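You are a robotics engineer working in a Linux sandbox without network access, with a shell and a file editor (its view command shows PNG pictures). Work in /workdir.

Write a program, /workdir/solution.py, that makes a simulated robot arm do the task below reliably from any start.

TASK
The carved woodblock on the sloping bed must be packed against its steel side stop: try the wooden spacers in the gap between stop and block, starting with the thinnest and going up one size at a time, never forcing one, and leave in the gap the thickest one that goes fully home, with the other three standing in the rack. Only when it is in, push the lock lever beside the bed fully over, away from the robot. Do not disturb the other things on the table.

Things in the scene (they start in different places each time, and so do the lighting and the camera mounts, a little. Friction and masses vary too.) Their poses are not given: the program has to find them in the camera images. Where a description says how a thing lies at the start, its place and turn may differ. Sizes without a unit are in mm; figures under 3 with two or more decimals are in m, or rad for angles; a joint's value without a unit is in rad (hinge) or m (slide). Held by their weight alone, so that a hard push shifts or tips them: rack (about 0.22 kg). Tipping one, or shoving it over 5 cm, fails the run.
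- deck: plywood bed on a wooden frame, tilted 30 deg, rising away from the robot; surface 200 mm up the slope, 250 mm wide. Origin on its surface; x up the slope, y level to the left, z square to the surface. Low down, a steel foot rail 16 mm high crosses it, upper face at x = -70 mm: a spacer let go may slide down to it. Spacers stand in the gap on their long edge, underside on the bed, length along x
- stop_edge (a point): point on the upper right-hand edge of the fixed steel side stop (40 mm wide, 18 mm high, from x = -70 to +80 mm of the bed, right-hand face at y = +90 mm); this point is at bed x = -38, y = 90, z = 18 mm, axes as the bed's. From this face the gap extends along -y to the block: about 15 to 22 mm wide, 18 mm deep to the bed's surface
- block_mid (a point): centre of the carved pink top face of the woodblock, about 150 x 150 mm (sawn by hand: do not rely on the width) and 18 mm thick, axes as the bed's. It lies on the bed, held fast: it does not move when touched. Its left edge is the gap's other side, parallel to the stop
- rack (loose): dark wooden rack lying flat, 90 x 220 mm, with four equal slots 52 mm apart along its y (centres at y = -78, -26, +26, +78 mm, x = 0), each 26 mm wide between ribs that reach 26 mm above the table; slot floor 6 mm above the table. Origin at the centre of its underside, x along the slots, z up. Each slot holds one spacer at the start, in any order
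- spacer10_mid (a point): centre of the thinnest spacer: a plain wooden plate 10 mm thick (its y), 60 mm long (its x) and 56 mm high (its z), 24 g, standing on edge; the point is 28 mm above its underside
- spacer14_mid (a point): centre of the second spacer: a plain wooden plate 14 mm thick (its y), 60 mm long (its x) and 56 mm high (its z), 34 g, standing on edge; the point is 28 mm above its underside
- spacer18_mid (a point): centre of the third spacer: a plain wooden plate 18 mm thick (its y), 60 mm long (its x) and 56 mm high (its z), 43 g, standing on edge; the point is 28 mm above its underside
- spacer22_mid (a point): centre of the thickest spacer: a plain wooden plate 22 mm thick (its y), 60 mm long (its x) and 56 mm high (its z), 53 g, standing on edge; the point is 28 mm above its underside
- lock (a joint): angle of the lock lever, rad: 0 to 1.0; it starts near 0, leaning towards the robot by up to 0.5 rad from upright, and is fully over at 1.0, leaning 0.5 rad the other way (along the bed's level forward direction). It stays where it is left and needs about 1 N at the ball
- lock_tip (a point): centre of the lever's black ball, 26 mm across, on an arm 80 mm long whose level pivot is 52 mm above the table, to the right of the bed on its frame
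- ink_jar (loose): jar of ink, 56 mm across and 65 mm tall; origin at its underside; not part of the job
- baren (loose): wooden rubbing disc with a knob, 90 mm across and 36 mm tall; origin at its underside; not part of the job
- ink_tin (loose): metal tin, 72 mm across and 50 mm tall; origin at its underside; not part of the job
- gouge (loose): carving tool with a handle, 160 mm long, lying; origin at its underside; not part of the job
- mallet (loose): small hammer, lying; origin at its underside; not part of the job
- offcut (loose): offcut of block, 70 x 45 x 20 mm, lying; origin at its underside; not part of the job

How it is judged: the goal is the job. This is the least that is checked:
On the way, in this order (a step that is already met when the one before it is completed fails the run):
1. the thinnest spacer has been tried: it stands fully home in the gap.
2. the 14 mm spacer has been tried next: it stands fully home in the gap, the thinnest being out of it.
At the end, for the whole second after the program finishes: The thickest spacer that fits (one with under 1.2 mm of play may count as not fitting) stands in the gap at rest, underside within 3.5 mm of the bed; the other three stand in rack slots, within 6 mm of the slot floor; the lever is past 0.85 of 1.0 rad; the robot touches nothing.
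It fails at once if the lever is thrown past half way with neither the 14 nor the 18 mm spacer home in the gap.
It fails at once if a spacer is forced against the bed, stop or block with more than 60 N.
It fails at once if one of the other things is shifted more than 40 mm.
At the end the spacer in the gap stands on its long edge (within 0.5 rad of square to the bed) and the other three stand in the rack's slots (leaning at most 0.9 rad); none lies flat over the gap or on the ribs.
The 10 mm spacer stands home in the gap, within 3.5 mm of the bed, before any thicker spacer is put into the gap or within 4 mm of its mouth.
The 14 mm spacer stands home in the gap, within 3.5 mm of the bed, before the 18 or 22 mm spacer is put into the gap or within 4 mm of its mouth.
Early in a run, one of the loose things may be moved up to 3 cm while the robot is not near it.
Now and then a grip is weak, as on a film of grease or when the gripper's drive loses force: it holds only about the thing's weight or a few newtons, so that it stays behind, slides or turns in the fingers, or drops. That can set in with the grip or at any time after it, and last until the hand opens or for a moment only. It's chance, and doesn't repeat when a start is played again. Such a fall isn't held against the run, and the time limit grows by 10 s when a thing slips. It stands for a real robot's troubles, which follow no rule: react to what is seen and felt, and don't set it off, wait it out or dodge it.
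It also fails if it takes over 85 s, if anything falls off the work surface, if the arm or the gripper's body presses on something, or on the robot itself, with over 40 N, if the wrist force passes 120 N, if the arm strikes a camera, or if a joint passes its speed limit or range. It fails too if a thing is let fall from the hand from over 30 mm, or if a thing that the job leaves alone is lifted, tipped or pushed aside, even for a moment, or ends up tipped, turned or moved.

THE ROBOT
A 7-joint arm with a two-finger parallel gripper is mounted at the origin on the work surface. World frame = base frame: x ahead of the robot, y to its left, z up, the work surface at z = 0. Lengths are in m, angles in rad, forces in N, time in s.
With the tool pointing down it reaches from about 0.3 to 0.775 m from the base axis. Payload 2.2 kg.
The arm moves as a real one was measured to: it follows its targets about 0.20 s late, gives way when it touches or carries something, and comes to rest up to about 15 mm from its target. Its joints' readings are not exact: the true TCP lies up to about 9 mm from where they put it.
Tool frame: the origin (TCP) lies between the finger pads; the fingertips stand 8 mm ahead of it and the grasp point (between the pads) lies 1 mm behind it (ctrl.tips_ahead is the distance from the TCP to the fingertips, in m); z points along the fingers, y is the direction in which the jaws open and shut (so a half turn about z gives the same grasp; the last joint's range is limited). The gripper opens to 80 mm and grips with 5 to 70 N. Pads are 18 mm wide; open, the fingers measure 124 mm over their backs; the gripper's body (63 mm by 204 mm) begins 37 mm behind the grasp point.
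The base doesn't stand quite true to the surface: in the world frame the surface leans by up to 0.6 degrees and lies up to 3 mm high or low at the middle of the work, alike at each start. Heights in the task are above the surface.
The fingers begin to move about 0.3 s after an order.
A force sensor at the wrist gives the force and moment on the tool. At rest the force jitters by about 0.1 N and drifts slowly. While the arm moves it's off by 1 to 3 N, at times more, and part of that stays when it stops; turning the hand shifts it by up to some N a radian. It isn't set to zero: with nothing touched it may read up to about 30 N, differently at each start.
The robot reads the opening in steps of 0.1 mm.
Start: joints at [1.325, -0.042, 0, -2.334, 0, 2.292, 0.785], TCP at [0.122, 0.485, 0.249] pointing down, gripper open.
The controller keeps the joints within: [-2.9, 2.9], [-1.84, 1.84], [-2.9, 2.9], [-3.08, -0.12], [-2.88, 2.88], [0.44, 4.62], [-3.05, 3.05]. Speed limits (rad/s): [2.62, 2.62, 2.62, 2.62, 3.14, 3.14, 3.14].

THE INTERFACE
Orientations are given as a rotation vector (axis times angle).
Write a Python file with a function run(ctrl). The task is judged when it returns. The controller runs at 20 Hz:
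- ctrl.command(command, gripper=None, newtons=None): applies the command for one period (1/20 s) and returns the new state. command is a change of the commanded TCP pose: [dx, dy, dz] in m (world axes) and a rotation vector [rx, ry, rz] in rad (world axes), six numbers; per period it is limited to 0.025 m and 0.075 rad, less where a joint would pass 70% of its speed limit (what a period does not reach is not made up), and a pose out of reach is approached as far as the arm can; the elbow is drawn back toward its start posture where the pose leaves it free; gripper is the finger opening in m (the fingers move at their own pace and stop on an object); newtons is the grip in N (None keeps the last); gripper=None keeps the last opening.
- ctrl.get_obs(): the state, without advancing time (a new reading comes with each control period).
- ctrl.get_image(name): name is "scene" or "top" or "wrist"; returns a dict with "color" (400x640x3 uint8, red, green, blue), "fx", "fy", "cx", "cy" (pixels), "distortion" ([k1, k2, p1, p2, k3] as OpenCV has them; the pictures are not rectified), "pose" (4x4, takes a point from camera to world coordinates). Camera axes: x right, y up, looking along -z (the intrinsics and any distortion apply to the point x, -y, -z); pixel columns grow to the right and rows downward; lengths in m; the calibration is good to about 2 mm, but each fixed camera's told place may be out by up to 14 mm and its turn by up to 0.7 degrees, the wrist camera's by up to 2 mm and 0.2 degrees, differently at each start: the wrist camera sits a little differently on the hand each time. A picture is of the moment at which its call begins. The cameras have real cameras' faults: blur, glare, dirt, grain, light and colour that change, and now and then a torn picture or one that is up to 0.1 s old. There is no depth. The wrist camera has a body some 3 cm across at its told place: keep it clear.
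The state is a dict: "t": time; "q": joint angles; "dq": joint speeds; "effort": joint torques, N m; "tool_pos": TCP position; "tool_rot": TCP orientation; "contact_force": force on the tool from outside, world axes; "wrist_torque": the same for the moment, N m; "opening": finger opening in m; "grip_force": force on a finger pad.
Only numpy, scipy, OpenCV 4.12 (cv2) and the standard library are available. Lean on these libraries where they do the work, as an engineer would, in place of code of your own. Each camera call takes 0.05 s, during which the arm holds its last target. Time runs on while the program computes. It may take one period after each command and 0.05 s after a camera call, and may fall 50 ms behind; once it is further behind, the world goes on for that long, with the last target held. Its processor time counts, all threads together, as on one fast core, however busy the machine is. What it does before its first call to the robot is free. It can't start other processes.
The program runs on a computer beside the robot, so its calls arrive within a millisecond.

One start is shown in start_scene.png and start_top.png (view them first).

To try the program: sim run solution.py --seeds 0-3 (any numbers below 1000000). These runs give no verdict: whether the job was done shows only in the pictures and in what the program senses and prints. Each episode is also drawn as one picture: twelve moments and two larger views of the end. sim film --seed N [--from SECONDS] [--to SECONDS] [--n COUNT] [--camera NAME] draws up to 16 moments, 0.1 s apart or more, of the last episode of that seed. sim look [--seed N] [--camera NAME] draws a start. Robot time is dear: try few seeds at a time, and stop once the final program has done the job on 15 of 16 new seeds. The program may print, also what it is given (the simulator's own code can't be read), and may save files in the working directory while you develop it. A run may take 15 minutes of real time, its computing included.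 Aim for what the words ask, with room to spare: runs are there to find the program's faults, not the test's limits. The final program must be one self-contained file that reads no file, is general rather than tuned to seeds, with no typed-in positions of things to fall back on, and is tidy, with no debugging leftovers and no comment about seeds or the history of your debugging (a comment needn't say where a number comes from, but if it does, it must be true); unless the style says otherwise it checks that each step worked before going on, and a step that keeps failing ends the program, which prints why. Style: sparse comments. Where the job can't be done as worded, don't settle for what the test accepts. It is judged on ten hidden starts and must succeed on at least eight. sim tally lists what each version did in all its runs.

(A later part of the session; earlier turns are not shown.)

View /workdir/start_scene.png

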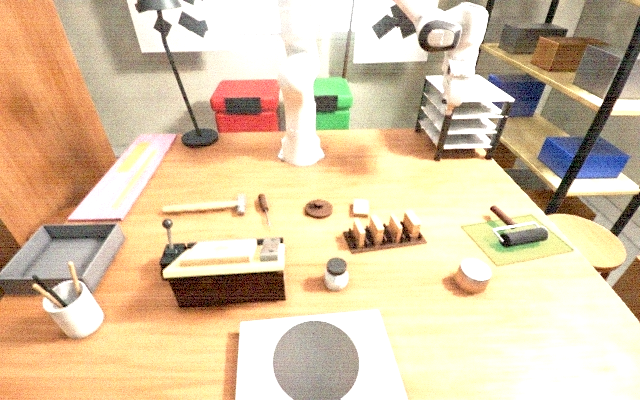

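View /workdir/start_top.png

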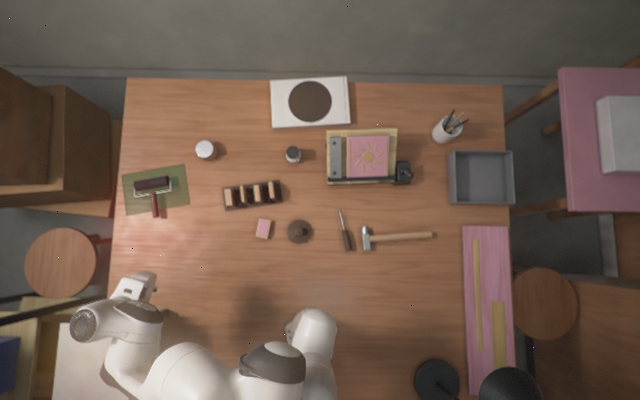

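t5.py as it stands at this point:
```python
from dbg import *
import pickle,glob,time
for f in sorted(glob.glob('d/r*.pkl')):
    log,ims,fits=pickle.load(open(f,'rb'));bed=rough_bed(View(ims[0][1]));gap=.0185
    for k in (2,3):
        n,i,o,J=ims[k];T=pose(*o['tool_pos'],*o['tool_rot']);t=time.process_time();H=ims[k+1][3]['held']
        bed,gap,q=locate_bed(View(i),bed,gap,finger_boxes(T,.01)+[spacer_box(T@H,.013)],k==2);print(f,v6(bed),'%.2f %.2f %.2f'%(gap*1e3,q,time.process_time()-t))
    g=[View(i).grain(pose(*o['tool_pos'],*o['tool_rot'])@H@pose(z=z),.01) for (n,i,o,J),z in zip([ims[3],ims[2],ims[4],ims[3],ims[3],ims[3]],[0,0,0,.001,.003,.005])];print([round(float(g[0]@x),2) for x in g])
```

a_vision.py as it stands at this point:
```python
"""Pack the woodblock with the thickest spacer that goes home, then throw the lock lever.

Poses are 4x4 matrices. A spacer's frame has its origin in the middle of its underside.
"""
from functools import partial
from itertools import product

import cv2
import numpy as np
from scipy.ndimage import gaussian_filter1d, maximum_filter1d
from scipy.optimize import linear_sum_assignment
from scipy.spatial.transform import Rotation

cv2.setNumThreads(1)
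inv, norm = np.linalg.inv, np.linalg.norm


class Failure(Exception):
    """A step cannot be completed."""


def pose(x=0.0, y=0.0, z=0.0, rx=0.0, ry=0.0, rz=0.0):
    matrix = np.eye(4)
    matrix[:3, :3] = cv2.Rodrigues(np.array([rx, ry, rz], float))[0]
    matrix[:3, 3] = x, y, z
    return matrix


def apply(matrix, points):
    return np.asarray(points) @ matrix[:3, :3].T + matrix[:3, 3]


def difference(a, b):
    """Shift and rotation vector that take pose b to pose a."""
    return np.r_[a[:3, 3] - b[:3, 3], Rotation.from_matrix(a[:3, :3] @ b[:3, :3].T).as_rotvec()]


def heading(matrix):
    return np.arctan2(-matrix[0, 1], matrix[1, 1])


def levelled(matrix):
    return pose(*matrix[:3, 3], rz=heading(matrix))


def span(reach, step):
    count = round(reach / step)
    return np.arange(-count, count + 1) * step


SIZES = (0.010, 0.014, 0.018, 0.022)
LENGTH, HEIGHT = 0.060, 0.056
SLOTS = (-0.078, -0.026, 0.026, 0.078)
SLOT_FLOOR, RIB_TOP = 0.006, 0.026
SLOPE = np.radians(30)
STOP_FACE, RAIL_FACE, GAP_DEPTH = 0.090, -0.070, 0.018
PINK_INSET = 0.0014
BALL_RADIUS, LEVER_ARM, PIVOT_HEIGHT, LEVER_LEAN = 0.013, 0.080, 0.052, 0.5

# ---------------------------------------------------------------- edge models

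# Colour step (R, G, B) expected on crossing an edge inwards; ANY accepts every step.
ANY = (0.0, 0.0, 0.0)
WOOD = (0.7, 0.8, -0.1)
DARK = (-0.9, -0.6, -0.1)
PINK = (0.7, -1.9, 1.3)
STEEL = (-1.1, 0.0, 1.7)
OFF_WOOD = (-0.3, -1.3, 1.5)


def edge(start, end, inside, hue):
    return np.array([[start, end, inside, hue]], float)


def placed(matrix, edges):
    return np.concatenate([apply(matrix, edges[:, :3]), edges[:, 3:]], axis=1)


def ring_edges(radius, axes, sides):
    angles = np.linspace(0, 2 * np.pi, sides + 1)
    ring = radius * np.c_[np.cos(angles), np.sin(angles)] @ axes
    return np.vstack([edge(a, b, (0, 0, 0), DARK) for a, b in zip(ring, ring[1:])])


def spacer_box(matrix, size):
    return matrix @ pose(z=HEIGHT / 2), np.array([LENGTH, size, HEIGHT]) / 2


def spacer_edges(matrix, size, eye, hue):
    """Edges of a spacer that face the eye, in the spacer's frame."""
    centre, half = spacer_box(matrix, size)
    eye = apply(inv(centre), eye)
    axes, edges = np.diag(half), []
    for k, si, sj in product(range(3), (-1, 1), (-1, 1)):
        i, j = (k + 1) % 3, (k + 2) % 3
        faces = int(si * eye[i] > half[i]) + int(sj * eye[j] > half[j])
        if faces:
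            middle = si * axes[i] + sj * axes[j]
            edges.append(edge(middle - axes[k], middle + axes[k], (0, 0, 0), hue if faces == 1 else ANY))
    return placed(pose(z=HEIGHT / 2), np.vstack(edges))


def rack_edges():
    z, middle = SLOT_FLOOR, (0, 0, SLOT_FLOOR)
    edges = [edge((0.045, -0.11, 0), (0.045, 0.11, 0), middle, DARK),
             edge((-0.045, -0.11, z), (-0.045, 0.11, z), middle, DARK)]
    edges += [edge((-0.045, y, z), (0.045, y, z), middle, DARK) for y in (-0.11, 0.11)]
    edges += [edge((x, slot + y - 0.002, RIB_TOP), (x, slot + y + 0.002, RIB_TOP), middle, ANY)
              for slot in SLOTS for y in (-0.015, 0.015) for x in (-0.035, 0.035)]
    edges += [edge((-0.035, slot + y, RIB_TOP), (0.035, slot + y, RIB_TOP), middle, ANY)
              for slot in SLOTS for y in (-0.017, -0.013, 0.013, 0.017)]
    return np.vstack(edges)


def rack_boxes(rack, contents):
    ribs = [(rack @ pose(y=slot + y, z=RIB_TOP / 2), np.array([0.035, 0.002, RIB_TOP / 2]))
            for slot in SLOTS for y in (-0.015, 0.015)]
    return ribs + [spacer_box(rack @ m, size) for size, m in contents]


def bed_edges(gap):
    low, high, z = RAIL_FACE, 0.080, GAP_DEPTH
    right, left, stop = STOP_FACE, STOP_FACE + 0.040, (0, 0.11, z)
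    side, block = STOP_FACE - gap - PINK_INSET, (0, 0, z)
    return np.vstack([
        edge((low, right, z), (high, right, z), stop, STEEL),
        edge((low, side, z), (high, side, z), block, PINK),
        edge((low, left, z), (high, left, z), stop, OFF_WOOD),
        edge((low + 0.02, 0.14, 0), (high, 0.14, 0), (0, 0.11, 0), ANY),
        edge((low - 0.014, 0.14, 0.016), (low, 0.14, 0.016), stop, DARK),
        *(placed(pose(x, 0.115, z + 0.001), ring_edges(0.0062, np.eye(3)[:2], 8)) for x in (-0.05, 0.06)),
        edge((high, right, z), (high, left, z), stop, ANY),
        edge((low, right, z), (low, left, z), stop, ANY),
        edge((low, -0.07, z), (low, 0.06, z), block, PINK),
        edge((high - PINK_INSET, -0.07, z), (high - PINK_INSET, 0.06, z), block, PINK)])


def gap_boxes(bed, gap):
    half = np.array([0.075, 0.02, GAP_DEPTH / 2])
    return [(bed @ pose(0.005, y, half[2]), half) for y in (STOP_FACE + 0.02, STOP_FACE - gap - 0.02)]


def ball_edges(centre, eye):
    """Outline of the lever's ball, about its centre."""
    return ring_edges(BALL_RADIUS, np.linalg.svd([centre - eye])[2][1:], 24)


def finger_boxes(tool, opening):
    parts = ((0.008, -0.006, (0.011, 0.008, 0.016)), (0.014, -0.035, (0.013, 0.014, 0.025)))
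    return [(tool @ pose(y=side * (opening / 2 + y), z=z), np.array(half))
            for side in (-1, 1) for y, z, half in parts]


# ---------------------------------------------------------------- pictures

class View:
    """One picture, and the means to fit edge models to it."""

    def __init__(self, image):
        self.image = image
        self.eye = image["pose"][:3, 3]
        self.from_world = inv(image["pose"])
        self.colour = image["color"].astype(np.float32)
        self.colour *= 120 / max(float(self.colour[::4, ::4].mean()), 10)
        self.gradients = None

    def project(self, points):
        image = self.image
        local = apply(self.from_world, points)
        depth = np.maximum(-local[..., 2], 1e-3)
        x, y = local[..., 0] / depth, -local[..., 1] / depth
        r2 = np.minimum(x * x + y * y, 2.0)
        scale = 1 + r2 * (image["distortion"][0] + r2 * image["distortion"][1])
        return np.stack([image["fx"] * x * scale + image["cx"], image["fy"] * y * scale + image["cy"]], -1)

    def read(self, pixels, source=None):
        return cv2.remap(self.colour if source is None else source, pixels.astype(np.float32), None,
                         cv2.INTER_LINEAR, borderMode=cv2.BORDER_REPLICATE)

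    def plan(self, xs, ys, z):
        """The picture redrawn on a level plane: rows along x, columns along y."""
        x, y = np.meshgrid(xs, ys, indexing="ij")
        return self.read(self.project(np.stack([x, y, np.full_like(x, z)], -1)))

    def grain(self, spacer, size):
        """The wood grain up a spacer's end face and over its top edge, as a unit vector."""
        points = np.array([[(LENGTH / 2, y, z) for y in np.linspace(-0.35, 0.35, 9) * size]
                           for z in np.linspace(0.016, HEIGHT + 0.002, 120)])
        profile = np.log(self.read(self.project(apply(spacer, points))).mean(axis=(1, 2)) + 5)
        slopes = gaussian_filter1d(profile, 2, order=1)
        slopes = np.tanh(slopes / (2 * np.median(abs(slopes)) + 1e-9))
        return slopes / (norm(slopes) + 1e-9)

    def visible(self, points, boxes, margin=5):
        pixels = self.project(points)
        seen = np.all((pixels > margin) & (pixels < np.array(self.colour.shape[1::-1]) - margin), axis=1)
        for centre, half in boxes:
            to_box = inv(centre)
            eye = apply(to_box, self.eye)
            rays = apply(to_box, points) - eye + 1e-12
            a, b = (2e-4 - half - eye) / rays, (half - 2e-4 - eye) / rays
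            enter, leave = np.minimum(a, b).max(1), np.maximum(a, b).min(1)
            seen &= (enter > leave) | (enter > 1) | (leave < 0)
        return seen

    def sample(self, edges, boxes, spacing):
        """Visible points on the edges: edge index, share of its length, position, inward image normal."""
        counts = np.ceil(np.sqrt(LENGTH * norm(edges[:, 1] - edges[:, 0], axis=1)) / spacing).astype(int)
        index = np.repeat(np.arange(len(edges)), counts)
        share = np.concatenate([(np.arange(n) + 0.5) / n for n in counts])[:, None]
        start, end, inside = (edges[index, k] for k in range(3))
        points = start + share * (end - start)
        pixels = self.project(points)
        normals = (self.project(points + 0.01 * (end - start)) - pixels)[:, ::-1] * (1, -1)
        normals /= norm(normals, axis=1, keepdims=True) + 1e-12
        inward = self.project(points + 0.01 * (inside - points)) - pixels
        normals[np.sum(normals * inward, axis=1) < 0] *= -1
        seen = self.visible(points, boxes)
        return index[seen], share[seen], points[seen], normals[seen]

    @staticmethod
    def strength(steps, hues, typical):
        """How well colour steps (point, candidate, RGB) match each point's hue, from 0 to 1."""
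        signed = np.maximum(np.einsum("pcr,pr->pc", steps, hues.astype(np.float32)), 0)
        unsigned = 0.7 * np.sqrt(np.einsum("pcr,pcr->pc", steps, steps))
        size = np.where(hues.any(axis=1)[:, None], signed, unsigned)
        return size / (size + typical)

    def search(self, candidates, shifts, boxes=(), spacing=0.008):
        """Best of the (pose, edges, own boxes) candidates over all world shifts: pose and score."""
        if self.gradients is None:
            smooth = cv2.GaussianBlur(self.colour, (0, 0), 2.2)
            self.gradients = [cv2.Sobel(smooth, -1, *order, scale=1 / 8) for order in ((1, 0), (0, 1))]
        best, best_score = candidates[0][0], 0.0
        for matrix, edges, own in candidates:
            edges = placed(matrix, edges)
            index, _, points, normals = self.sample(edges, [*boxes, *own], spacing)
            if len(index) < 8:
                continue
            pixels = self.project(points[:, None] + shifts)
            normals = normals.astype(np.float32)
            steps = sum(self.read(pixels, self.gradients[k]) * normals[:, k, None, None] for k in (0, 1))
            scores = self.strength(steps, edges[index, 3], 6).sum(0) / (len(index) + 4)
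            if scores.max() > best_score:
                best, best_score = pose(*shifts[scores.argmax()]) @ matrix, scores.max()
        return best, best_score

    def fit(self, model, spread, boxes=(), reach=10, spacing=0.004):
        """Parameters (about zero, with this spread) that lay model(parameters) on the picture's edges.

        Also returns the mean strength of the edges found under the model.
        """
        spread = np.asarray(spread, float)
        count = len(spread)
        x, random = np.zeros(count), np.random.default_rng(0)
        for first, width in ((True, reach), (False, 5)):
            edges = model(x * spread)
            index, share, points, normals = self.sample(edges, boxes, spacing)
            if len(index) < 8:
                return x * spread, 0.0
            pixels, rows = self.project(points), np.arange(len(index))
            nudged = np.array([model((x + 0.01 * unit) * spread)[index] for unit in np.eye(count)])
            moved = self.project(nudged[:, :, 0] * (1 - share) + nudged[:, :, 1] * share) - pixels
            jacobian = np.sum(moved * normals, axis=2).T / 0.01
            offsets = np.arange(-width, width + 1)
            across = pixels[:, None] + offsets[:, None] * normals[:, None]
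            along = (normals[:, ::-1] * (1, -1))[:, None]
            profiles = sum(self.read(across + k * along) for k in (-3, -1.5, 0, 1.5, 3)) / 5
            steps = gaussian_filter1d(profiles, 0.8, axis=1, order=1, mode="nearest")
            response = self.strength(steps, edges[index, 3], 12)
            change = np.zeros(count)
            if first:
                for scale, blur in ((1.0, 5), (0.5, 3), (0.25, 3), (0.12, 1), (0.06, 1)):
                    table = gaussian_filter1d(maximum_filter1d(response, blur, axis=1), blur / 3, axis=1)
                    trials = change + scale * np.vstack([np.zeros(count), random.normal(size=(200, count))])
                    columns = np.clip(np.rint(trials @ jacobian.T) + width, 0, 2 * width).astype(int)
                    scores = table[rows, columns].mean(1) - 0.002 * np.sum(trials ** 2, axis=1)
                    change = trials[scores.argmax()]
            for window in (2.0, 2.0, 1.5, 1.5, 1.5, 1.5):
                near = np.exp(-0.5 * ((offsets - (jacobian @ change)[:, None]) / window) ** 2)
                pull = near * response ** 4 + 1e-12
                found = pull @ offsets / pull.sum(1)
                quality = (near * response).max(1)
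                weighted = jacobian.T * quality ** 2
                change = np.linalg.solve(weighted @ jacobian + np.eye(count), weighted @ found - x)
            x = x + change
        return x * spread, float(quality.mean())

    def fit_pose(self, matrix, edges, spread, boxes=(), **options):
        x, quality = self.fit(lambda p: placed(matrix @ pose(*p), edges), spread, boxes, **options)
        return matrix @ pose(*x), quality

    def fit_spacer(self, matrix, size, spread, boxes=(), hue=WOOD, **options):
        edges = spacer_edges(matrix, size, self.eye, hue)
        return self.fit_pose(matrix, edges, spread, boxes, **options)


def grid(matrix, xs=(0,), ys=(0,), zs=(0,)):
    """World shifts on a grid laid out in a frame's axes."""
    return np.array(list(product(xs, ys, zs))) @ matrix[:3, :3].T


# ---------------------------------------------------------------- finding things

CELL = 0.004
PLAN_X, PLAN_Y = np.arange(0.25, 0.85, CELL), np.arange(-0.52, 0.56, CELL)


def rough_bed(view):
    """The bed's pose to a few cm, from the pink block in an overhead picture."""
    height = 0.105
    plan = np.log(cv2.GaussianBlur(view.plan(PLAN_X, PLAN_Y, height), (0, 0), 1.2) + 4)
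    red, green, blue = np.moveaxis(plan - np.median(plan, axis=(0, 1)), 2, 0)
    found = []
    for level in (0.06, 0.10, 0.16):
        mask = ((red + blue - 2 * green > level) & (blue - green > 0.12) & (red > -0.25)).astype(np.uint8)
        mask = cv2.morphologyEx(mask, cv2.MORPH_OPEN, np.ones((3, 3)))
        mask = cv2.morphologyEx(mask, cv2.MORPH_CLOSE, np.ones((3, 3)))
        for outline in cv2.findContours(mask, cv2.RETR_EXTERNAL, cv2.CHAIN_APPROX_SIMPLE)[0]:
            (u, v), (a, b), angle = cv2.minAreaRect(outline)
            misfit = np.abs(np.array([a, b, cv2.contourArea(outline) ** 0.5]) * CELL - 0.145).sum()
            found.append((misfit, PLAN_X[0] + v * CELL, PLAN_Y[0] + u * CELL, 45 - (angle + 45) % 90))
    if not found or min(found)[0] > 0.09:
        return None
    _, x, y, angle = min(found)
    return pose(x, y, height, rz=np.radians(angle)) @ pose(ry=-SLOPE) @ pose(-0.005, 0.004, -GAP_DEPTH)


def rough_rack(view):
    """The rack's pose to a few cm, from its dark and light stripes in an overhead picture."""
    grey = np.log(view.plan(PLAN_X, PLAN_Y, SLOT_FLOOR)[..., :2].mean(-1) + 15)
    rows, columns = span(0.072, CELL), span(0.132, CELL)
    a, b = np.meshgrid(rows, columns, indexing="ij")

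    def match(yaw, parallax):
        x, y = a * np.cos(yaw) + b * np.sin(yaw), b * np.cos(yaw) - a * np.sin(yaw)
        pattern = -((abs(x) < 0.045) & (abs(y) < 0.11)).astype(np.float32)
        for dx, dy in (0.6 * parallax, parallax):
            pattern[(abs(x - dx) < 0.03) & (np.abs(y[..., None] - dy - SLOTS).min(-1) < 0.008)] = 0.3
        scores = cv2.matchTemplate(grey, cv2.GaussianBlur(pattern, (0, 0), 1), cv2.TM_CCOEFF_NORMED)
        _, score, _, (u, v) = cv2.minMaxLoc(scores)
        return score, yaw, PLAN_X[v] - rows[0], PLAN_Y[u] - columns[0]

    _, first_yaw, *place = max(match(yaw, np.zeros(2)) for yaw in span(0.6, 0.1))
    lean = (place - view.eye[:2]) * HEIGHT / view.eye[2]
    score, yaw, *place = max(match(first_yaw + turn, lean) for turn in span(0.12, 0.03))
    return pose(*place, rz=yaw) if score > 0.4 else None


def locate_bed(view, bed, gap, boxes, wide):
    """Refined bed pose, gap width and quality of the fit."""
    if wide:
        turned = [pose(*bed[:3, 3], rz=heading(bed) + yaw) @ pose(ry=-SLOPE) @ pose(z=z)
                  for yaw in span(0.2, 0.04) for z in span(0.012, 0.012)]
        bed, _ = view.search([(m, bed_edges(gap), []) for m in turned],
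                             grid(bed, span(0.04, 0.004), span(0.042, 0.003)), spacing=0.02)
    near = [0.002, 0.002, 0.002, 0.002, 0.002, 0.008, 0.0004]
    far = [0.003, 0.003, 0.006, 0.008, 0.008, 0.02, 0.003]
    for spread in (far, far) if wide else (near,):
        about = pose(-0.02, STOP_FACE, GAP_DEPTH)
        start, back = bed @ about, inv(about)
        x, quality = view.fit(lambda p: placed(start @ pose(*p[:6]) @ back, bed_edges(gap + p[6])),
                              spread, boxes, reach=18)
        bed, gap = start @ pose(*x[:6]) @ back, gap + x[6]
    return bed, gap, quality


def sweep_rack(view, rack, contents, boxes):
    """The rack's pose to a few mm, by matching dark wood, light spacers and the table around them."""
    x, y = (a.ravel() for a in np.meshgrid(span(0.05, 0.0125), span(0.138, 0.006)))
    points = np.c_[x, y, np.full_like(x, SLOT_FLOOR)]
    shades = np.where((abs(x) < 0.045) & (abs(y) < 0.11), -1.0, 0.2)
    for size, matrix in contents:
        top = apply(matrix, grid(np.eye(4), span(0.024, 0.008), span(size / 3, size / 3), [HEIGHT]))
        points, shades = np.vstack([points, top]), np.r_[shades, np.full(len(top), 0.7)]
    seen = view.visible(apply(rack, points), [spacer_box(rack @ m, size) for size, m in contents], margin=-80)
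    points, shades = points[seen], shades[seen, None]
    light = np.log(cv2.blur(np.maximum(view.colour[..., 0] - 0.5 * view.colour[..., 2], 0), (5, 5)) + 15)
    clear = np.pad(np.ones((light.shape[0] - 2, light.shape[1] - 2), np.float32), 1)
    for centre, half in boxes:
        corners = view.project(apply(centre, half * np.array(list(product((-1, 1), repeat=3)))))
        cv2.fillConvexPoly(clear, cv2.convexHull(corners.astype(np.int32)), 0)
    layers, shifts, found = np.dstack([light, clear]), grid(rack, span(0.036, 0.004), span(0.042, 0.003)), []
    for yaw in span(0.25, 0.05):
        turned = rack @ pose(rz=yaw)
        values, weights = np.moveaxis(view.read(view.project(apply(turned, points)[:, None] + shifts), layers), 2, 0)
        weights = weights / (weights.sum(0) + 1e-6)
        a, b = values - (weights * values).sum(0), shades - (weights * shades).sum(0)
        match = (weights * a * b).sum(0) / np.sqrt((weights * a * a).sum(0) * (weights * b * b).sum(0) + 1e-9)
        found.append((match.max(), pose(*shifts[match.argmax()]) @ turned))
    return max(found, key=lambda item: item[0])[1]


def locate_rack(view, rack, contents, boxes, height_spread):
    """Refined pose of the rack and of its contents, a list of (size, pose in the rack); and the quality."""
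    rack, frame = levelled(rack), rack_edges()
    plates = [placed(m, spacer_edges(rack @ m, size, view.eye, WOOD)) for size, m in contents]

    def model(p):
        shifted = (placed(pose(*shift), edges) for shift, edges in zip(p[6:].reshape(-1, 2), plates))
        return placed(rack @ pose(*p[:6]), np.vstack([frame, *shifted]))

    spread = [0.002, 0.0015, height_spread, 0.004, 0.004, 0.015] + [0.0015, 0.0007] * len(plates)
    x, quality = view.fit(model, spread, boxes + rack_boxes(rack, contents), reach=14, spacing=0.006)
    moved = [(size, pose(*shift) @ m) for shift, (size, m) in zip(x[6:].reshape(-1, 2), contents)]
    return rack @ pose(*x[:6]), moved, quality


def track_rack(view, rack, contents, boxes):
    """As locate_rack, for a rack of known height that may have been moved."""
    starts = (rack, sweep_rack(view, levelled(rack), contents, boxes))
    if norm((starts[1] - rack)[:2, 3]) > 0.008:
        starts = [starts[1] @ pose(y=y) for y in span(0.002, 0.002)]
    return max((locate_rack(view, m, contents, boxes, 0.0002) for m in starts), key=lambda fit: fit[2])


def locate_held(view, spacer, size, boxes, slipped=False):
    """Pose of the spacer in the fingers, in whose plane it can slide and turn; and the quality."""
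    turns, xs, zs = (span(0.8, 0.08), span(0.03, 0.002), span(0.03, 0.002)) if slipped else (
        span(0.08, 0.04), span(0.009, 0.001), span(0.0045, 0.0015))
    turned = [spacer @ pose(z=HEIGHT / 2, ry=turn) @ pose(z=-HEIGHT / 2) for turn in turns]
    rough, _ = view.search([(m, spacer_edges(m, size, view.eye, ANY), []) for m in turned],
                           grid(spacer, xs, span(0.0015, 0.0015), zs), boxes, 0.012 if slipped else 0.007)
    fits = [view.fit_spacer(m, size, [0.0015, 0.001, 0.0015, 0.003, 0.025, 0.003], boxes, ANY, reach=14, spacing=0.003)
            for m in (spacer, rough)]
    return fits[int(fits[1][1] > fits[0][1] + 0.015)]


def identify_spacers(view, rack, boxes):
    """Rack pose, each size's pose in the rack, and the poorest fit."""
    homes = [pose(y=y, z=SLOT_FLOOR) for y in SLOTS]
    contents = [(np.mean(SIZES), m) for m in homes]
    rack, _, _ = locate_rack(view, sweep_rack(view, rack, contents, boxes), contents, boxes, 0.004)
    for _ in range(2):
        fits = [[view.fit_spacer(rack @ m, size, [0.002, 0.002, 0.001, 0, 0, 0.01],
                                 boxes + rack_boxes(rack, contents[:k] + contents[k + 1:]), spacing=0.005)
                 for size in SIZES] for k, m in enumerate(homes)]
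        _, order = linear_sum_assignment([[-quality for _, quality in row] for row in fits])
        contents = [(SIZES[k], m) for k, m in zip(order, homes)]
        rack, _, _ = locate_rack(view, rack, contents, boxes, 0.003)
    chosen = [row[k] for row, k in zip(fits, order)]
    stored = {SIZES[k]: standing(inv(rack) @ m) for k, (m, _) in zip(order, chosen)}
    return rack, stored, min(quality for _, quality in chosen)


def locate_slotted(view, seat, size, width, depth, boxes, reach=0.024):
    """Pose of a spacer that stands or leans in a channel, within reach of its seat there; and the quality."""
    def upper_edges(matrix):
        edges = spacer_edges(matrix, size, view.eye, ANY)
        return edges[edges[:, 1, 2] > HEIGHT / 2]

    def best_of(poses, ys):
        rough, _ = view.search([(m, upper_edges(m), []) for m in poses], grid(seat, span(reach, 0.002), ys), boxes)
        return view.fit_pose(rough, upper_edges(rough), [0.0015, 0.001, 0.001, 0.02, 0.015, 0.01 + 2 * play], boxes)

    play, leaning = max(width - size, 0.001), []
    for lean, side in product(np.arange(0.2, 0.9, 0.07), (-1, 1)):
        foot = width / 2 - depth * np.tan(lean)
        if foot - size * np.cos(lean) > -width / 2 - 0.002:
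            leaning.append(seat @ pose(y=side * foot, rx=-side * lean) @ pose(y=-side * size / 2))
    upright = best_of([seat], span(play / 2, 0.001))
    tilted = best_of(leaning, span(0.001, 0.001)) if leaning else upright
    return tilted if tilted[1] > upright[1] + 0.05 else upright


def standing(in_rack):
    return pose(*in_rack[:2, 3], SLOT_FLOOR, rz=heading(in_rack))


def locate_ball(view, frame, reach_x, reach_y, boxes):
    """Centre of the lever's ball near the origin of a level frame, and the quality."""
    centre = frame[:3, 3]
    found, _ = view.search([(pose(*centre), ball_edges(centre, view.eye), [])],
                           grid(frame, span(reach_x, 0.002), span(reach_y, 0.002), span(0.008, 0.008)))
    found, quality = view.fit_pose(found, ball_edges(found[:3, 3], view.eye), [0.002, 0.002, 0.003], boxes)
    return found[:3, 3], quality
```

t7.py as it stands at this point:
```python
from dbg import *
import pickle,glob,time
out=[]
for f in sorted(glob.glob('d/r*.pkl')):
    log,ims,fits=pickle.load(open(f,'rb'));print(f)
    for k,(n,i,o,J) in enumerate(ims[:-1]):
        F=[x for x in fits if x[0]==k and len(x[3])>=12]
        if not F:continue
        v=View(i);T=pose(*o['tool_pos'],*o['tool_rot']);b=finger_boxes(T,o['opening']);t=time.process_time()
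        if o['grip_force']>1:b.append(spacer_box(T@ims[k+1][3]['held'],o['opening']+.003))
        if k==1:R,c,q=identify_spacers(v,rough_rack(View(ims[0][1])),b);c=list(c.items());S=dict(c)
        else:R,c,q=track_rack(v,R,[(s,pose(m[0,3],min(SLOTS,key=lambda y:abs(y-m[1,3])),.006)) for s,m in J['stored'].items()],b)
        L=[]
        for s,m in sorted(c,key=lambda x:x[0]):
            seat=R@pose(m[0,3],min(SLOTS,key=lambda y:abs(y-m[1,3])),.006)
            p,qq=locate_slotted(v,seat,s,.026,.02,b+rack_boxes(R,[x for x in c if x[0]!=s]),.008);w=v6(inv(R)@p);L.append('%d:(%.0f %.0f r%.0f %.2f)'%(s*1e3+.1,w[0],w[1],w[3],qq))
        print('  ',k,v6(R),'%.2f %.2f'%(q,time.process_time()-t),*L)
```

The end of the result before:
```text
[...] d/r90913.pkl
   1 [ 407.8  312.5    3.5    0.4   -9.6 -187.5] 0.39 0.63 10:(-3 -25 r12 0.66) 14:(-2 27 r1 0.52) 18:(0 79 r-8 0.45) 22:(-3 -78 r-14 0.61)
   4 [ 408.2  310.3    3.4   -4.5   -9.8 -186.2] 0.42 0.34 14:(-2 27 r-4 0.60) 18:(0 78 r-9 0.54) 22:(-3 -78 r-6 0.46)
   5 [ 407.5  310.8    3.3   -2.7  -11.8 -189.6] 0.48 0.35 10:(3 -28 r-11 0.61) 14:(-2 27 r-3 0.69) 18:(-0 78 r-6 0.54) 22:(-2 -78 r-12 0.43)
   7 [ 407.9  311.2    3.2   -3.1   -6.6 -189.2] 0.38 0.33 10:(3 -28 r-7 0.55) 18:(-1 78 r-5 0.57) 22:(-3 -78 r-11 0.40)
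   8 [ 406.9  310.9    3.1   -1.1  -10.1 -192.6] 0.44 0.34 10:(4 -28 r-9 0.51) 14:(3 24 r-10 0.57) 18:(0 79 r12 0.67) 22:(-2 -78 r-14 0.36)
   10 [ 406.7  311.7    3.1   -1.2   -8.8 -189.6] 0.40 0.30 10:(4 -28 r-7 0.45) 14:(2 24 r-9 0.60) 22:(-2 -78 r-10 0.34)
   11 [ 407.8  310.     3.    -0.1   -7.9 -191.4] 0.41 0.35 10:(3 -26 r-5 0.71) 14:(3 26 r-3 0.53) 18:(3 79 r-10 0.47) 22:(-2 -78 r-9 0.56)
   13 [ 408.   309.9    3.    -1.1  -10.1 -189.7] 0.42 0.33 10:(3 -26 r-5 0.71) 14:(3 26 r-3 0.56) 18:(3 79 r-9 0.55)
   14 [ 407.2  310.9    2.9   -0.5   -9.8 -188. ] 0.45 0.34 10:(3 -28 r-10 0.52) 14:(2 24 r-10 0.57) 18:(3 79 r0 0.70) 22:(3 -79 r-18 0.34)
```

```bash
cd /workdir; python3 - <<'E'
s=open('a_vision.py').read()
a=s.index("    centre, half = spacer_box(matrix, size)\n    eye");b=s.index("def rack_edges")
s=s[:a]+'''    centre, half = spacer_box(matrix, size)
    faces = np.sum(BOX_MIDDLES * apply(inv(centre), eye) > half, axis=1)
    corners = np.stack([BOX_MIDDLES - BOX_RUNS, BOX_MIDDLES + BOX_RUNS, 0 * BOX_RUNS], axis=1)
    hues = np.where(faces[:, None, None] == 1, hue, ANY)
    return np.hstack([corners * half + (0, 0, HEIGHT / 2), hues])[faces > 0]


'''+s[b:]
s=s.replace('''

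def edge(start''','''
BOX_MIDDLES = np.array([m for m in product((-1, 0, 1), repeat=3) if m.count(0) == 1])
BOX_RUNS = 1 - abs(BOX_MIDDLES)


def edge(start''')
s=s.replace("def rack_edges","@cache\ndef rack_edges").replace("import partial","import cache, partial")
a=s.index("        for centre, half in boxes:\n            to_box");b=s.index("    def sample")
s=s[:a]+'''        if boxes:
            centres, halves = (np.array(column) for column in zip(*boxes))
            eyes = (self.eye - centres[:, None, :3, 3]) @ centres[:, :3, :3]
            rays = (points - self.eye) @ centres[:, :3, :3] + 1e-12
            a, b = ((side * (halves[:, None] - 2e-4) - eyes) / rays for side in (-1, 1))
            enter, leave = np.minimum(a, b).max(2), np.maximum(a, b).min(2)
            seen &= np.all((enter > leave) | (enter > 1) | (leave < 0), axis=0)
        return seen

'''+s[b:]
s=s.replace('''        self.colour *= 120 / max(float(self.colour[::4, ::4].mean()), 10)
''','''        light = cv2.GaussianBlur(self.colour[::8, ::8].mean(2), (0, 0), 8) + 10
        self.colour *= cv2.resize(120 / light, self.colour.shape[1::-1])[..., None]
''')
s=s.replace("np.full_like(x, z)], -1)))","np.full_like(x, z)], -1)), self.image[\"color\"]).astype(np.float32)")
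s=s.replace('''        return self.read(self.project(np.stack([x, y, np.full_like(x, z)], -1)), self.image["color"]).astype(np.float32)''','''        pixels = self.project(np.stack([x, y, np.full_like(x, z)], -1))
        return self.read(pixels, self.image["color"]).astype(np.float32)''')
a=s.index('def locate_rack');b=s.index('def locate_held')
s=s[:a]+'''def locate_rack(view, rack, contents, boxes, height_spread):
    """Refined pose of the rack with its contents, a list of (size, pose in the rack); and the quality."""
    rack = levelled(rack)
    edges = np.vstack([rack_edges(), *(placed(m, spacer_edges(rack @ m, size, view.eye, WOOD)) for size, m in contents)])
    turned = [rack @ pose(rz=yaw) for yaw in span(0.06, 0.02)]
    rack, _ = view.search([(m, edges, rack_boxes(m, contents)) for m in turned],
                          grid(rack, span(0.008, 0.002), span(0.006, 0.0015)), boxes, 0.012)
    return view.fit_pose(rack, edges, [0.002, 0.0015, height_spread, 0.004, 0.004, 0.012],
                         boxes + rack_boxes(rack, contents), reach=14, spacing=0.005)


def track_rack(view, rack, contents, boxes):
    """As locate_rack, for a rack of known height that may have been moved."""
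    starts = (rack, sweep_rack(view, levelled(rack), contents, boxes))
    return max((locate_rack(view, m, contents, boxes, 0.0002) for m in starts), key=lambda fit: fit[1])


'''+s[b:]
a=s.index('def identify_spacers');b=s.index('def locate_slotted')
s=s[:a]+'''def identify_spacers(view, rack, boxes):
    """Rack pose, each size's pose in the rack, and the poorest fit."""
    contents = [(np.mean(SIZES), pose(y=y, z=SLOT_FLOOR)) for y in SLOTS]
    rack, _ = locate_rack(view, sweep_rack(view, rack, contents, boxes), contents, boxes, 0.004)
    for _ in range(2):
        fits = [[view.fit_spacer(rack @ m, size, [0.003, 0.002, 0.001, 0, 0, 0.01],
                                 boxes + rack_boxes(rack, contents[:k] + contents[k + 1:]), spacing=0.005)
                 for size in SIZES] for k, (_, m) in enumerate(contents)]
        _, order = linear_sum_assignment([[-quality for _, quality in row] for row in fits])
        chosen = [(SIZES[k], *row[k]) for row, k in zip(fits, order)]
        contents = [(size, standing(inv(rack) @ m)) for size, m, _ in chosen]
        rack, _ = locate_rack(view, rack, contents, boxes, 0.003)
    return rack, dict(contents), min(quality for _, _, quality in chosen)


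'''+s[b:]
open('a_vision.py','w').write(s)
s=open('t7.py').read()
s=s.replace("else:R,c,q=track_rack(v,R,[(s,pose(m[0,3],min(SLOTS,key=lambda y:abs(y-m[1,3])),.006)) for s,m in J['stored'].items()],b)","else:\n            S={s:S.get(s,pose(.002)@m) for s,m in J['stored'].items()};c=list(S.items());R,q=track_rack(v,R,c,b)")
s=s.replace("qq))\n","qq))\n            if qq>.45:S[s]=inv(R)@p if abs(w[3])>100 else standing(inv(R)@p)\n").replace("R,[x for x in c if x[0]!=s]),.008)","R,[x for x in c if x[0]!=s]),.006)")
s=s.replace("len(x[3])>=12]","len(x[3])>=12 or len(x[1])>40]")
open('t7.py','w').write(s)
E
OMP_NUM_THREADS=1 python3 t7.py; python3 t5.py | grep pkl
```

```text
d/r02745.pkl
d/r02745.pkl [ 534.8 -143.8   90.5  -10.  -534.3  115.4] 21.87 0.52 0.16
d/r02745.pkl [ 533.7 -142.5   91.   -11.  -534.6  115.5] 21.95 0.52 0.02
d/r07537.pkl [ 504.4 -257.5   90.6   -6.1 -529.3  182.4] 18.50 0.48 0.17
d/r07537.pkl [ 502.7 -256.8   89.1   -8.3 -529.5  183. ] 18.65 0.45 0.02
d/r11956.pkl [ 601.2 -252.2   92.5  -13.4 -530.4   37.8] 17.08 0.56 0.17
d/r11956.pkl [ 600.7 -250.2   92.6  -13.5 -531.    37.5] 17.43 0.55 0.02
d/r22325.pkl [ 617.2 -275.8   90.8   -8.2 -530.5 -136.6] 17.69 0.56 0.16
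d/r22325.pkl [ 616.4 -273.9   90.8   -9.2 -530.9 -136. ] 17.84 0.56 0.02
d/r34511.pkl [ 552.9 -213.7   89.5   -3.4 -539.4 -167.8] 19.48 0.61 0.16
d/r34511.pkl [ 551.9 -212.    89.6   -5.3 -539.5 -165. ] 19.78 0.58 0.01
d/r49344.pkl [ 590.  -234.4   90.2  -10.2 -531.7  -84.2] 21.23 0.57 0.16
d/r49344.pkl [ 589.1 -232.8   90.5  -11.9 -532.   -83.1] 21.37 0.56 0.01
d/r56409.pkl [ 544.2 -244.7   91.3  -11.8 -530.8 -103.6] 19.51 0.56 0.16
d/r56409.pkl [ 543.4 -242.8   91.4  -12.7 -531.1 -102.5] 19.72 0.58 0.01
d/r66638.pkl [ 584.8 -105.4   91.4  -10.1 -533.2  119.2] 17.77 0.57 0.16
d/r66638.pkl [ 583.4 -103.5   91.7  -10.5 -533.7  118.4] 18.06 0.56 0.01
d/r74050.pkl [ 510.8 -284.4   90.1   -8.6 -536.6 -187.9] 18.79 0.58 0.17
d/r74050.pkl [ 510.1 -282.8   90.2  -10.7 -536.9 -185.3] 19.04 0.56 0.01
d/r85033.pkl [ 628.5 -121.9   91.9   -5.5 -527.6  -47.4] 17.11 0.58 0.16
d/r85033.pkl [ 627.6 -120.2   92.9   -6.8 -528.   -46.2] 17.29 0.56 0.01
d/r90913.pkl [ 540.6 -270.8   90.7   -7.8 -534.6 -162.5] 21.02 0.50 0.12
d/r90913.pkl [ 539.8 -268.9   90.7   -9.  -534.8 -161.5] 21.15 0.50 0.01
Traceback (most recent call last):
  File "/workdir/t7.py", line 13, in <module>
    S={s:S.get(s,pose(.002)@m) for s,m in J['stored'].items()};c=list(S.items());R,q=track_rack(v,R,c,b)
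                                                                                                  ^
NameError: name 'R' is not defined
```

```bash
cd /workdir; sed -i 's/ or len(x\[1\])>40//' t7.py; OMP_NUM_THREADS=1 python3 t7.py
```

```text
d/r02745.pkl
   1 [550.5 216.    3.8  -9.8  -8.7 201.7] 0.56 0.57 10:(1 78 r4 0.63) 14:(-4 -29 r-7 0.60) 18:(2 27 r1 0.67) 22:(-5 -80 r-6 0.59)
   5 [549.7 214.1   4.   -2.2  -6.1 192.3] 0.32 0.29 14:(-4 -30 r-16 0.38) 18:(3 26 r-13 0.41) 22:(-1 -82 r-348 0.11)
   11 [550.9 216.1   3.8  -9.3  -6.7 196.6] 0.44 0.32 10:(2 78 r5 0.61) 18:(2 28 r4 0.65) 22:(-5 -80 r2 0.52)
   16 [550.2 213.5   4.1  -8.1  -4.9 195.4] 0.33 0.34 10:(3 78 r-7 0.61) 14:(3 -30 r-16 0.42) 22:(-4 -80 r-9 0.42)
   20 [552.2 211.3   3.7  -2.4  -6.3 188.4] 0.47 0.34 10:(3 78 r-14 0.64) 14:(1 -27 r-11 0.64) 18:(1 26 r-13 0.65)
   23 [551.5 212.1   3.8   5.6  -4.6 182.6] 0.35 0.40 10:(2 78 r-17 0.63) 14:(2 -28 r-22 0.51) 18:(0 26 r-13 0.65)
d/r07537.pkl
   1 [414.1 324.9   4.8  -1.5  -5.9 -18.1] 0.63 0.65 10:(-0 -80 r-2 0.65) 14:(-3 26 r3 0.77) 18:(-0 -27 r3 0.72) 22:(-0 77 r3 0.69)
   4 [415.6 322.2   4.5  -3.1  -1.9 -25. ] 0.40 0.33 14:(-2 25 r-8 0.64) 18:(-0 -27 r-3 0.71) 22:(-1 76 r-7 0.67)
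   5 [415.4 322.9   4.4  -9.3  -6.8 -11.6] 0.49 0.48 10:(3 -80 r-6 0.60) 14:(-2 25 r-3 0.72) 18:(-1 -27 r5 0.66) 22:(-2 77 r7 0.67)
   7 [415.  323.    3.8  -7.8  -6.1 -19.7] 0.48 0.42 10:(4 -79 r-2 0.59) 18:(-1 -27 r3 0.69) 22:(-2 78 r7 0.68)
   8 [415.3 322.7   3.8 -10.1  -7.6 -29.6] 0.51 0.35 10:(4 -80 r-5 0.61) 14:(4 25 r6 0.67) 18:(-2 -28 r1 0.67) 22:(-2 77 r7 0.67)
d/r11956.pkl
   1 [ 457.   244.4    0.6   -4.5   -8.2 -157.3] 0.34 0.49 10:(2 25 r10 0.62) 14:(5 -85 r-7 0.65) 18:(0 78 r9 0.55) 22:(1 -30 r5 0.69)
   5 [ 455.8  241.4    0.8   -5.1   -9.8 -166.3] 0.44 0.27 14:(5 -84 r-14 0.59) 18:(-1 78 r2 0.66) 22:(2 -30 r2 0.56)
   10 [ 456.7  242.9    0.8   -6.3   -6.7 -174.3] 0.35 0.26 10:(4 23 r8 0.61) 18:(-0 77 r-2 0.59) 22:(1 -29 r12 0.66)
   14 [ 455.   239.3    1.3    0.9   -8.5 -164. ] 0.41 0.22 10:(4 23 r-18 0.59) 14:(-3 -81 r-479 0.34) 22:(2 -28 r-20 0.56)
   16 [ 457.7  239.9    1.5   -7.2   -8.5 -146.7] 0.35 0.31 10:(2 24 r17 0.70) 14:(3 -81 r-11 0.55) 22:(-1 -29 r4 0.61)
d/r22325.pkl
   1 [544.  132.3   3.2  -9.5  -8.6 159. ] 0.43 0.48 10:(1 29 r1 0.64) 14:(-1 -77 r-12 0.60) 18:(-0 79 r-4 0.46) 22:(-2 -25 r-10 0.64)
   5 [543.1 131.4   3.6  -8.2 -10.3 158.7] 0.48 0.25 14:(-0 -78 r-12 0.53) 18:(-0 79 r-10 0.60) 22:(-2 -26 r-11 0.57)
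   10 [543.7 131.8   3.6  -9.8  -5.4 165.6] 0.39 0.24 10:(3 24 r-5 0.57) 18:(2 77 r-19 0.52) 22:(-2 -26 r-14 0.68)
   14 [542.4 132.1   4.1  -6.7 -10.  161.1] 0.48 0.19 10:(3 23 r-19 0.58) 14:(3 -78 r0 0.00) 22:(-1 -26 r-16 0.59)
   17 [543.3 132.5   4.5 -19.1 -11.1 166.1] 0.45 0.30 10:(3 24 r2 0.69) 14:(2 -80 r5 0.50) 22:(-2 -26 r2 0.59)
d/r34511.pkl
   1 [ 493.7  298.9    2.1   -1.9   -3.1 -128.4] 0.45 0.54 10:(-3 -27 r-13 0.63) 14:(1 -79 r-6 0.63) 18:(1 27 r13 0.65) 22:(1 79 r2 0.52)
   6 [ 492.1  297.4    1.9    0.6   -4.7 -136.5] 0.44 0.24 14:(2 -79 r-14 0.53) 18:(1 27 r-4 0.64) 22:(1 79 r-1 0.51)
   10 [ 492.7  297.     1.7   -4.4  -10.8 -138.4] 0.44 0.25 10:(2 -26 r-5 0.62) 18:(2 27 r-3 0.62) 22:(2 78 r-5 0.54)
   15 [ 492.3  297.6    2.3   -3.7   -8.7 -126.7] 0.41 0.25 10:(2 -27 r-9 0.51) 14:(2 -78 r-4 0.52) 22:(2 79 r-3 0.54)
   21 [ 491.7  298.2    2.3    2.9   -4.3 -130.2] 0.43 0.21 10:(3 -27 r-5 0.47) 14:(-4 -86 r-693 0.10) 18:(2 24 r-15 0.53)
   24 [ 491.8  298.1    2.5   -6.1   -7.3 -126.8] 0.44 0.22 10:(3 -27 r-2 0.51) 14:(2 -80 r-6 0.54) 18:(2 24 r-5 0.55)
d/r49344.pkl
   1 [ 584.   139.6    2.6   -4.2  -13.9 -217.2] 0.60 0.46 10:(-1 80 r2 0.65) 14:(-0 -27 r-3 0.69) 18:(-0 -79 r-11 0.64) 22:(4 28 r6 0.72)
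   5 [ 581.7  138.2    2.9   -2.   -12.9 -225.8] 0.38 0.19 14:(-0 -27 r-10 0.46) 18:(6 -79 r-192 0.31) 22:(4 27 r-7 0.53)
   9 [ 585.1  137.4    2.9   -7.7  -11.3 -195.4] 0.46 0.24 10:(2 78 r-4 0.64) 18:(-5 -77 r-5 0.51) 22:(2 28 r-1 0.71)
   14 [ 585.5  137.2    2.8   -7.9   -3.9 -194.2] 0.50 0.22 10:(4 76 r-17 0.63) 14:(1 -25 r-5 0.72) 22:(2 28 r-3 0.70)
   18 [ 585.1  138.4    3.6  -12.2  -10.2 -184.3] 0.40 0.26 10:(2 78 r2 0.69) 14:(2 -27 r2 0.54) 18:(2 -79 r2 0.45)
   21 [ 585.8  138.3    3.4  -15.6   -7.8 -189.9] 0.51 0.27 10:(2 77 r3 0.64) 14:(3 -27 r-7 0.64) 18:(2 -80 r-1 0.54)
d/r56409.pkl
   1 [521.4 165.    2.9 -11.3 -11.3 158.5] 0.49 0.52 10:(2 -81 r-16 0.61) 14:(-1 26 r3 0.63) 18:(1 79 r-4 0.51) 22:(-2 -28 r-20 0.67)
   5 [521.3 164.    2.8 -13.2 -10.8 156.4] 0.44 0.23 14:(-1 26 r-3 0.63) 18:(1 78 r-15 0.55) 22:(-3 -28 r-3 0.62)
   9 [521.1 164.2   3.3  -9.   -8.9 162.5] 0.39 0.25 10:(3 -83 r-16 0.52) 18:(1 79 r-6 0.57) 22:(-3 -29 r-10 0.58)
   14 [520.7 163.7   3.5  -7.   -5.9 157.6] 0.44 0.22 10:(1 -79 r-487 0.39) 14:(2 22 r-20 0.56) 22:(-2 -28 r-10 0.59)
   18 [521.5 165.7   3.7 -12.1  -5.9 161.7] 0.38 0.26 10:(3 -84 r-17 0.53) 14:(2 22 r-2 0.68) 18:(5 75 r-9 0.53)
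   21 [521.  165.3   3.8 -10.1  -4.3 157. ] 0.37 0.28 10:(3 -85 r-20 0.52) 14:(2 21 r-12 0.65) 18:(4 76 r-4 0.57)
d/r66638.pkl
   1 [483.2 230.4   3.8  -7.7 -14.1 -73.3] 0.41 0.54 10:(2 26 r1 0.59) 14:(-0 -80 r-13 0.62) 18:(-1 79 r-4 0.49) 22:(0 -27 r-19 0.65)
   5 [482.4 229.1   3.8  -2.1 -15.  -79.8] 0.43 0.27 14:(0 -80 r-13 0.51) 18:(-1 79 r-10 0.59) 22:(-0 -28 r-10 0.55)
   10 [486.7 227.4   3.8  -2.   -4.6 -52.7] 0.35 0.29 10:(3 26 r-7 0.56) 18:(-2 79 r-18 0.45) 22:(-4 -26 r-11 0.65)
   14 [484.9 228.2   4.2   3.   -2.8 -53.9] 0.39 0.24 10:(3 25 r-23 0.56) 14:(-4 -82 r-551 0.28) 22:(-4 -27 r-15 0.56)
   17 [485.9 228.4   4.8 -12.7  -9.9 -40.6] 0.42 0.30 10:(3 25 r-3 0.65) 14:(3 -80 r-4 0.54) 22:(-4 -27 r-7 0.60)
d/r74050.pkl
   1 [ 532.7  164.2    4.3   -4.8   -5.4 -138.6] 0.50 0.52 10:(-4 29 r1 0.63) 14:(-2 -25 r-4 0.63) 18:(1 -78 r-17 0.59) 22:(-1 81 r-9 0.53)
   5 [ 531.6  163.6    4.3   -3.9   -7.9 -148.1] 0.47 0.24 14:(-2 -26 r-13 0.60) 18:(2 -78 r-3 0.53) 22:(-1 80 r-11 0.60)
   9 [ 531.2  163.5    4.    -3.1   -3.6 -155.3] 0.43 0.27 10:(2 26 r-8 0.63) 18:(2 -79 r-14 0.49) 22:(-1 80 r-9 0.52)
   14 [ 531.5  163.     3.7   -5.3   -2.2 -154.9] 0.45 0.24 10:(3 26 r-3 0.58) 14:(3 -26 r-7 0.68) 22:(0 79 r-14 0.56)
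   21 [ 530.2  163.7    4.2    1.3   -6.6 -153.8] 0.40 0.21 10:(3 25 r-21 0.57) 14:(4 -27 r-15 0.57) 18:(3 -78 r-0 0.00)
   23 [ 529.6  162.4    4.5   -2.7   -5.8 -163.6] 0.45 0.24 10:(3 24 r-19 0.58) 14:(4 -27 r-14 0.55) 18:(-3 -83 r-568 0.44)
   26 [ 530.6  162.6    4.7  -17.7   -9.5 -159.8] 0.46 0.29 10:(3 25 r3 0.63) 14:(3 -28 r0 0.61) 18:(2 -79 r10 0.50)
d/r85033.pkl
   1 [614.6 239.5   6.8  -6.4 -11.9 -75.7] 0.44 0.53 10:(1 -29 r-7 0.64) 14:(-5 79 r0 0.55) 18:(-0 27 r6 0.57) 22:(1 -81 r-4 0.60)
   5 [614.2 238.4   6.3  -4.8  -6.3 -88.9] 0.40 0.25 14:(-6 79 r-4 0.56) 18:(-0 27 r-6 0.53) 22:(2 -81 r-18 0.56)
   10 [ 608.6  237.1    6.4    0.2    1.4 -146.1] 0.23 0.25 10:(-2 -15 r755 0.48) 18:(6 22 r-345 0.31) 22:(2 -76 r-12 0.28)
   12 [ 620.8  273.1    6.2    1.3   -1.  -169.9] 0.26 0.24 10:(5 -16 r772 0.60) 18:(-2 22 r-458 0.54) 22:(2 -81 r-30 0.58)
   14 [ 622.4  288.1    6.1   -1.8   -4.8 -173.1] 0.41 0.22 10:(5 -16 r770 0.60) 18:(-2 22 r-458 0.54) 22:(2 -81 r-24 0.58)
d/r90913.pkl
   1 [ 406.4  315.3    1.4    0.1  -11.9 -204.1] 0.34 0.52 10:(-2 -28 r13 0.66) 14:(-1 25 r3 0.50) 18:(0 78 r-1 0.40) 22:(0 -81 r-13 0.61)
   4 [ 405.7  312.8    1.3   -2.7  -11.8 -207.7] 0.38 0.32 14:(-1 25 r-2 0.61) 18:(0 78 r0 0.52) 22:(0 -81 r-10 0.45)
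   5 [ 405.7  312.6    1.3    0.5  -10.9 -207.7] 0.36 0.36 10:(5 -30 r-16 0.61) 14:(-1 25 r-5 0.70) 18:(-1 78 r-0 0.52) 22:(0 -81 r-12 0.41)
   7 [ 405.   313.     1.2   -5.7   -6.2 -209.9] 0.37 0.33 10:(5 -30 r-8 0.56) 18:(-1 78 r4 0.55) 22:(1 -81 r-10 0.40)
   8 [ 405.   312.     1.2   -0.2   -8.  -213.2] 0.38 0.36 10:(5 -29 r-14 0.49) 14:(3 23 r-12 0.57) 18:(-1 79 r11 0.66) 22:(1 -80 r-12 0.32)
   10 [ 404.4  312.6    1.1   -4.9   -6.  -207.7] 0.35 0.29 10:(5 -30 r-10 0.45) 14:(3 23 r-7 0.63) 22:(1 -80 r-10 0.32)
   11 [ 407.   313.5    1.3   -8.    -9.5 -204.9] 0.35 0.33 10:(4 -29 r3 0.72) 14:(3 23 r5 0.52) 18:(2 77 r1 0.41) 22:(-0 -81 r-3 0.54)
   13 [ 407.4  313.5    1.2   -5.1   -9.4 -202.9] 0.38 0.30 10:(4 -29 r0 0.72) 14:(3 23 r3 0.57) 18:(2 77 r1 0.52)
   14 [ 406.   312.3    1.5   -1.3  -11.5 -205. ] 0.38 0.34 10:(4 -30 r-11 0.49) 14:(2 23 r-11 0.57) 18:(3 78 r3 0.69) 22:(7 -79 r4 0.30)
```

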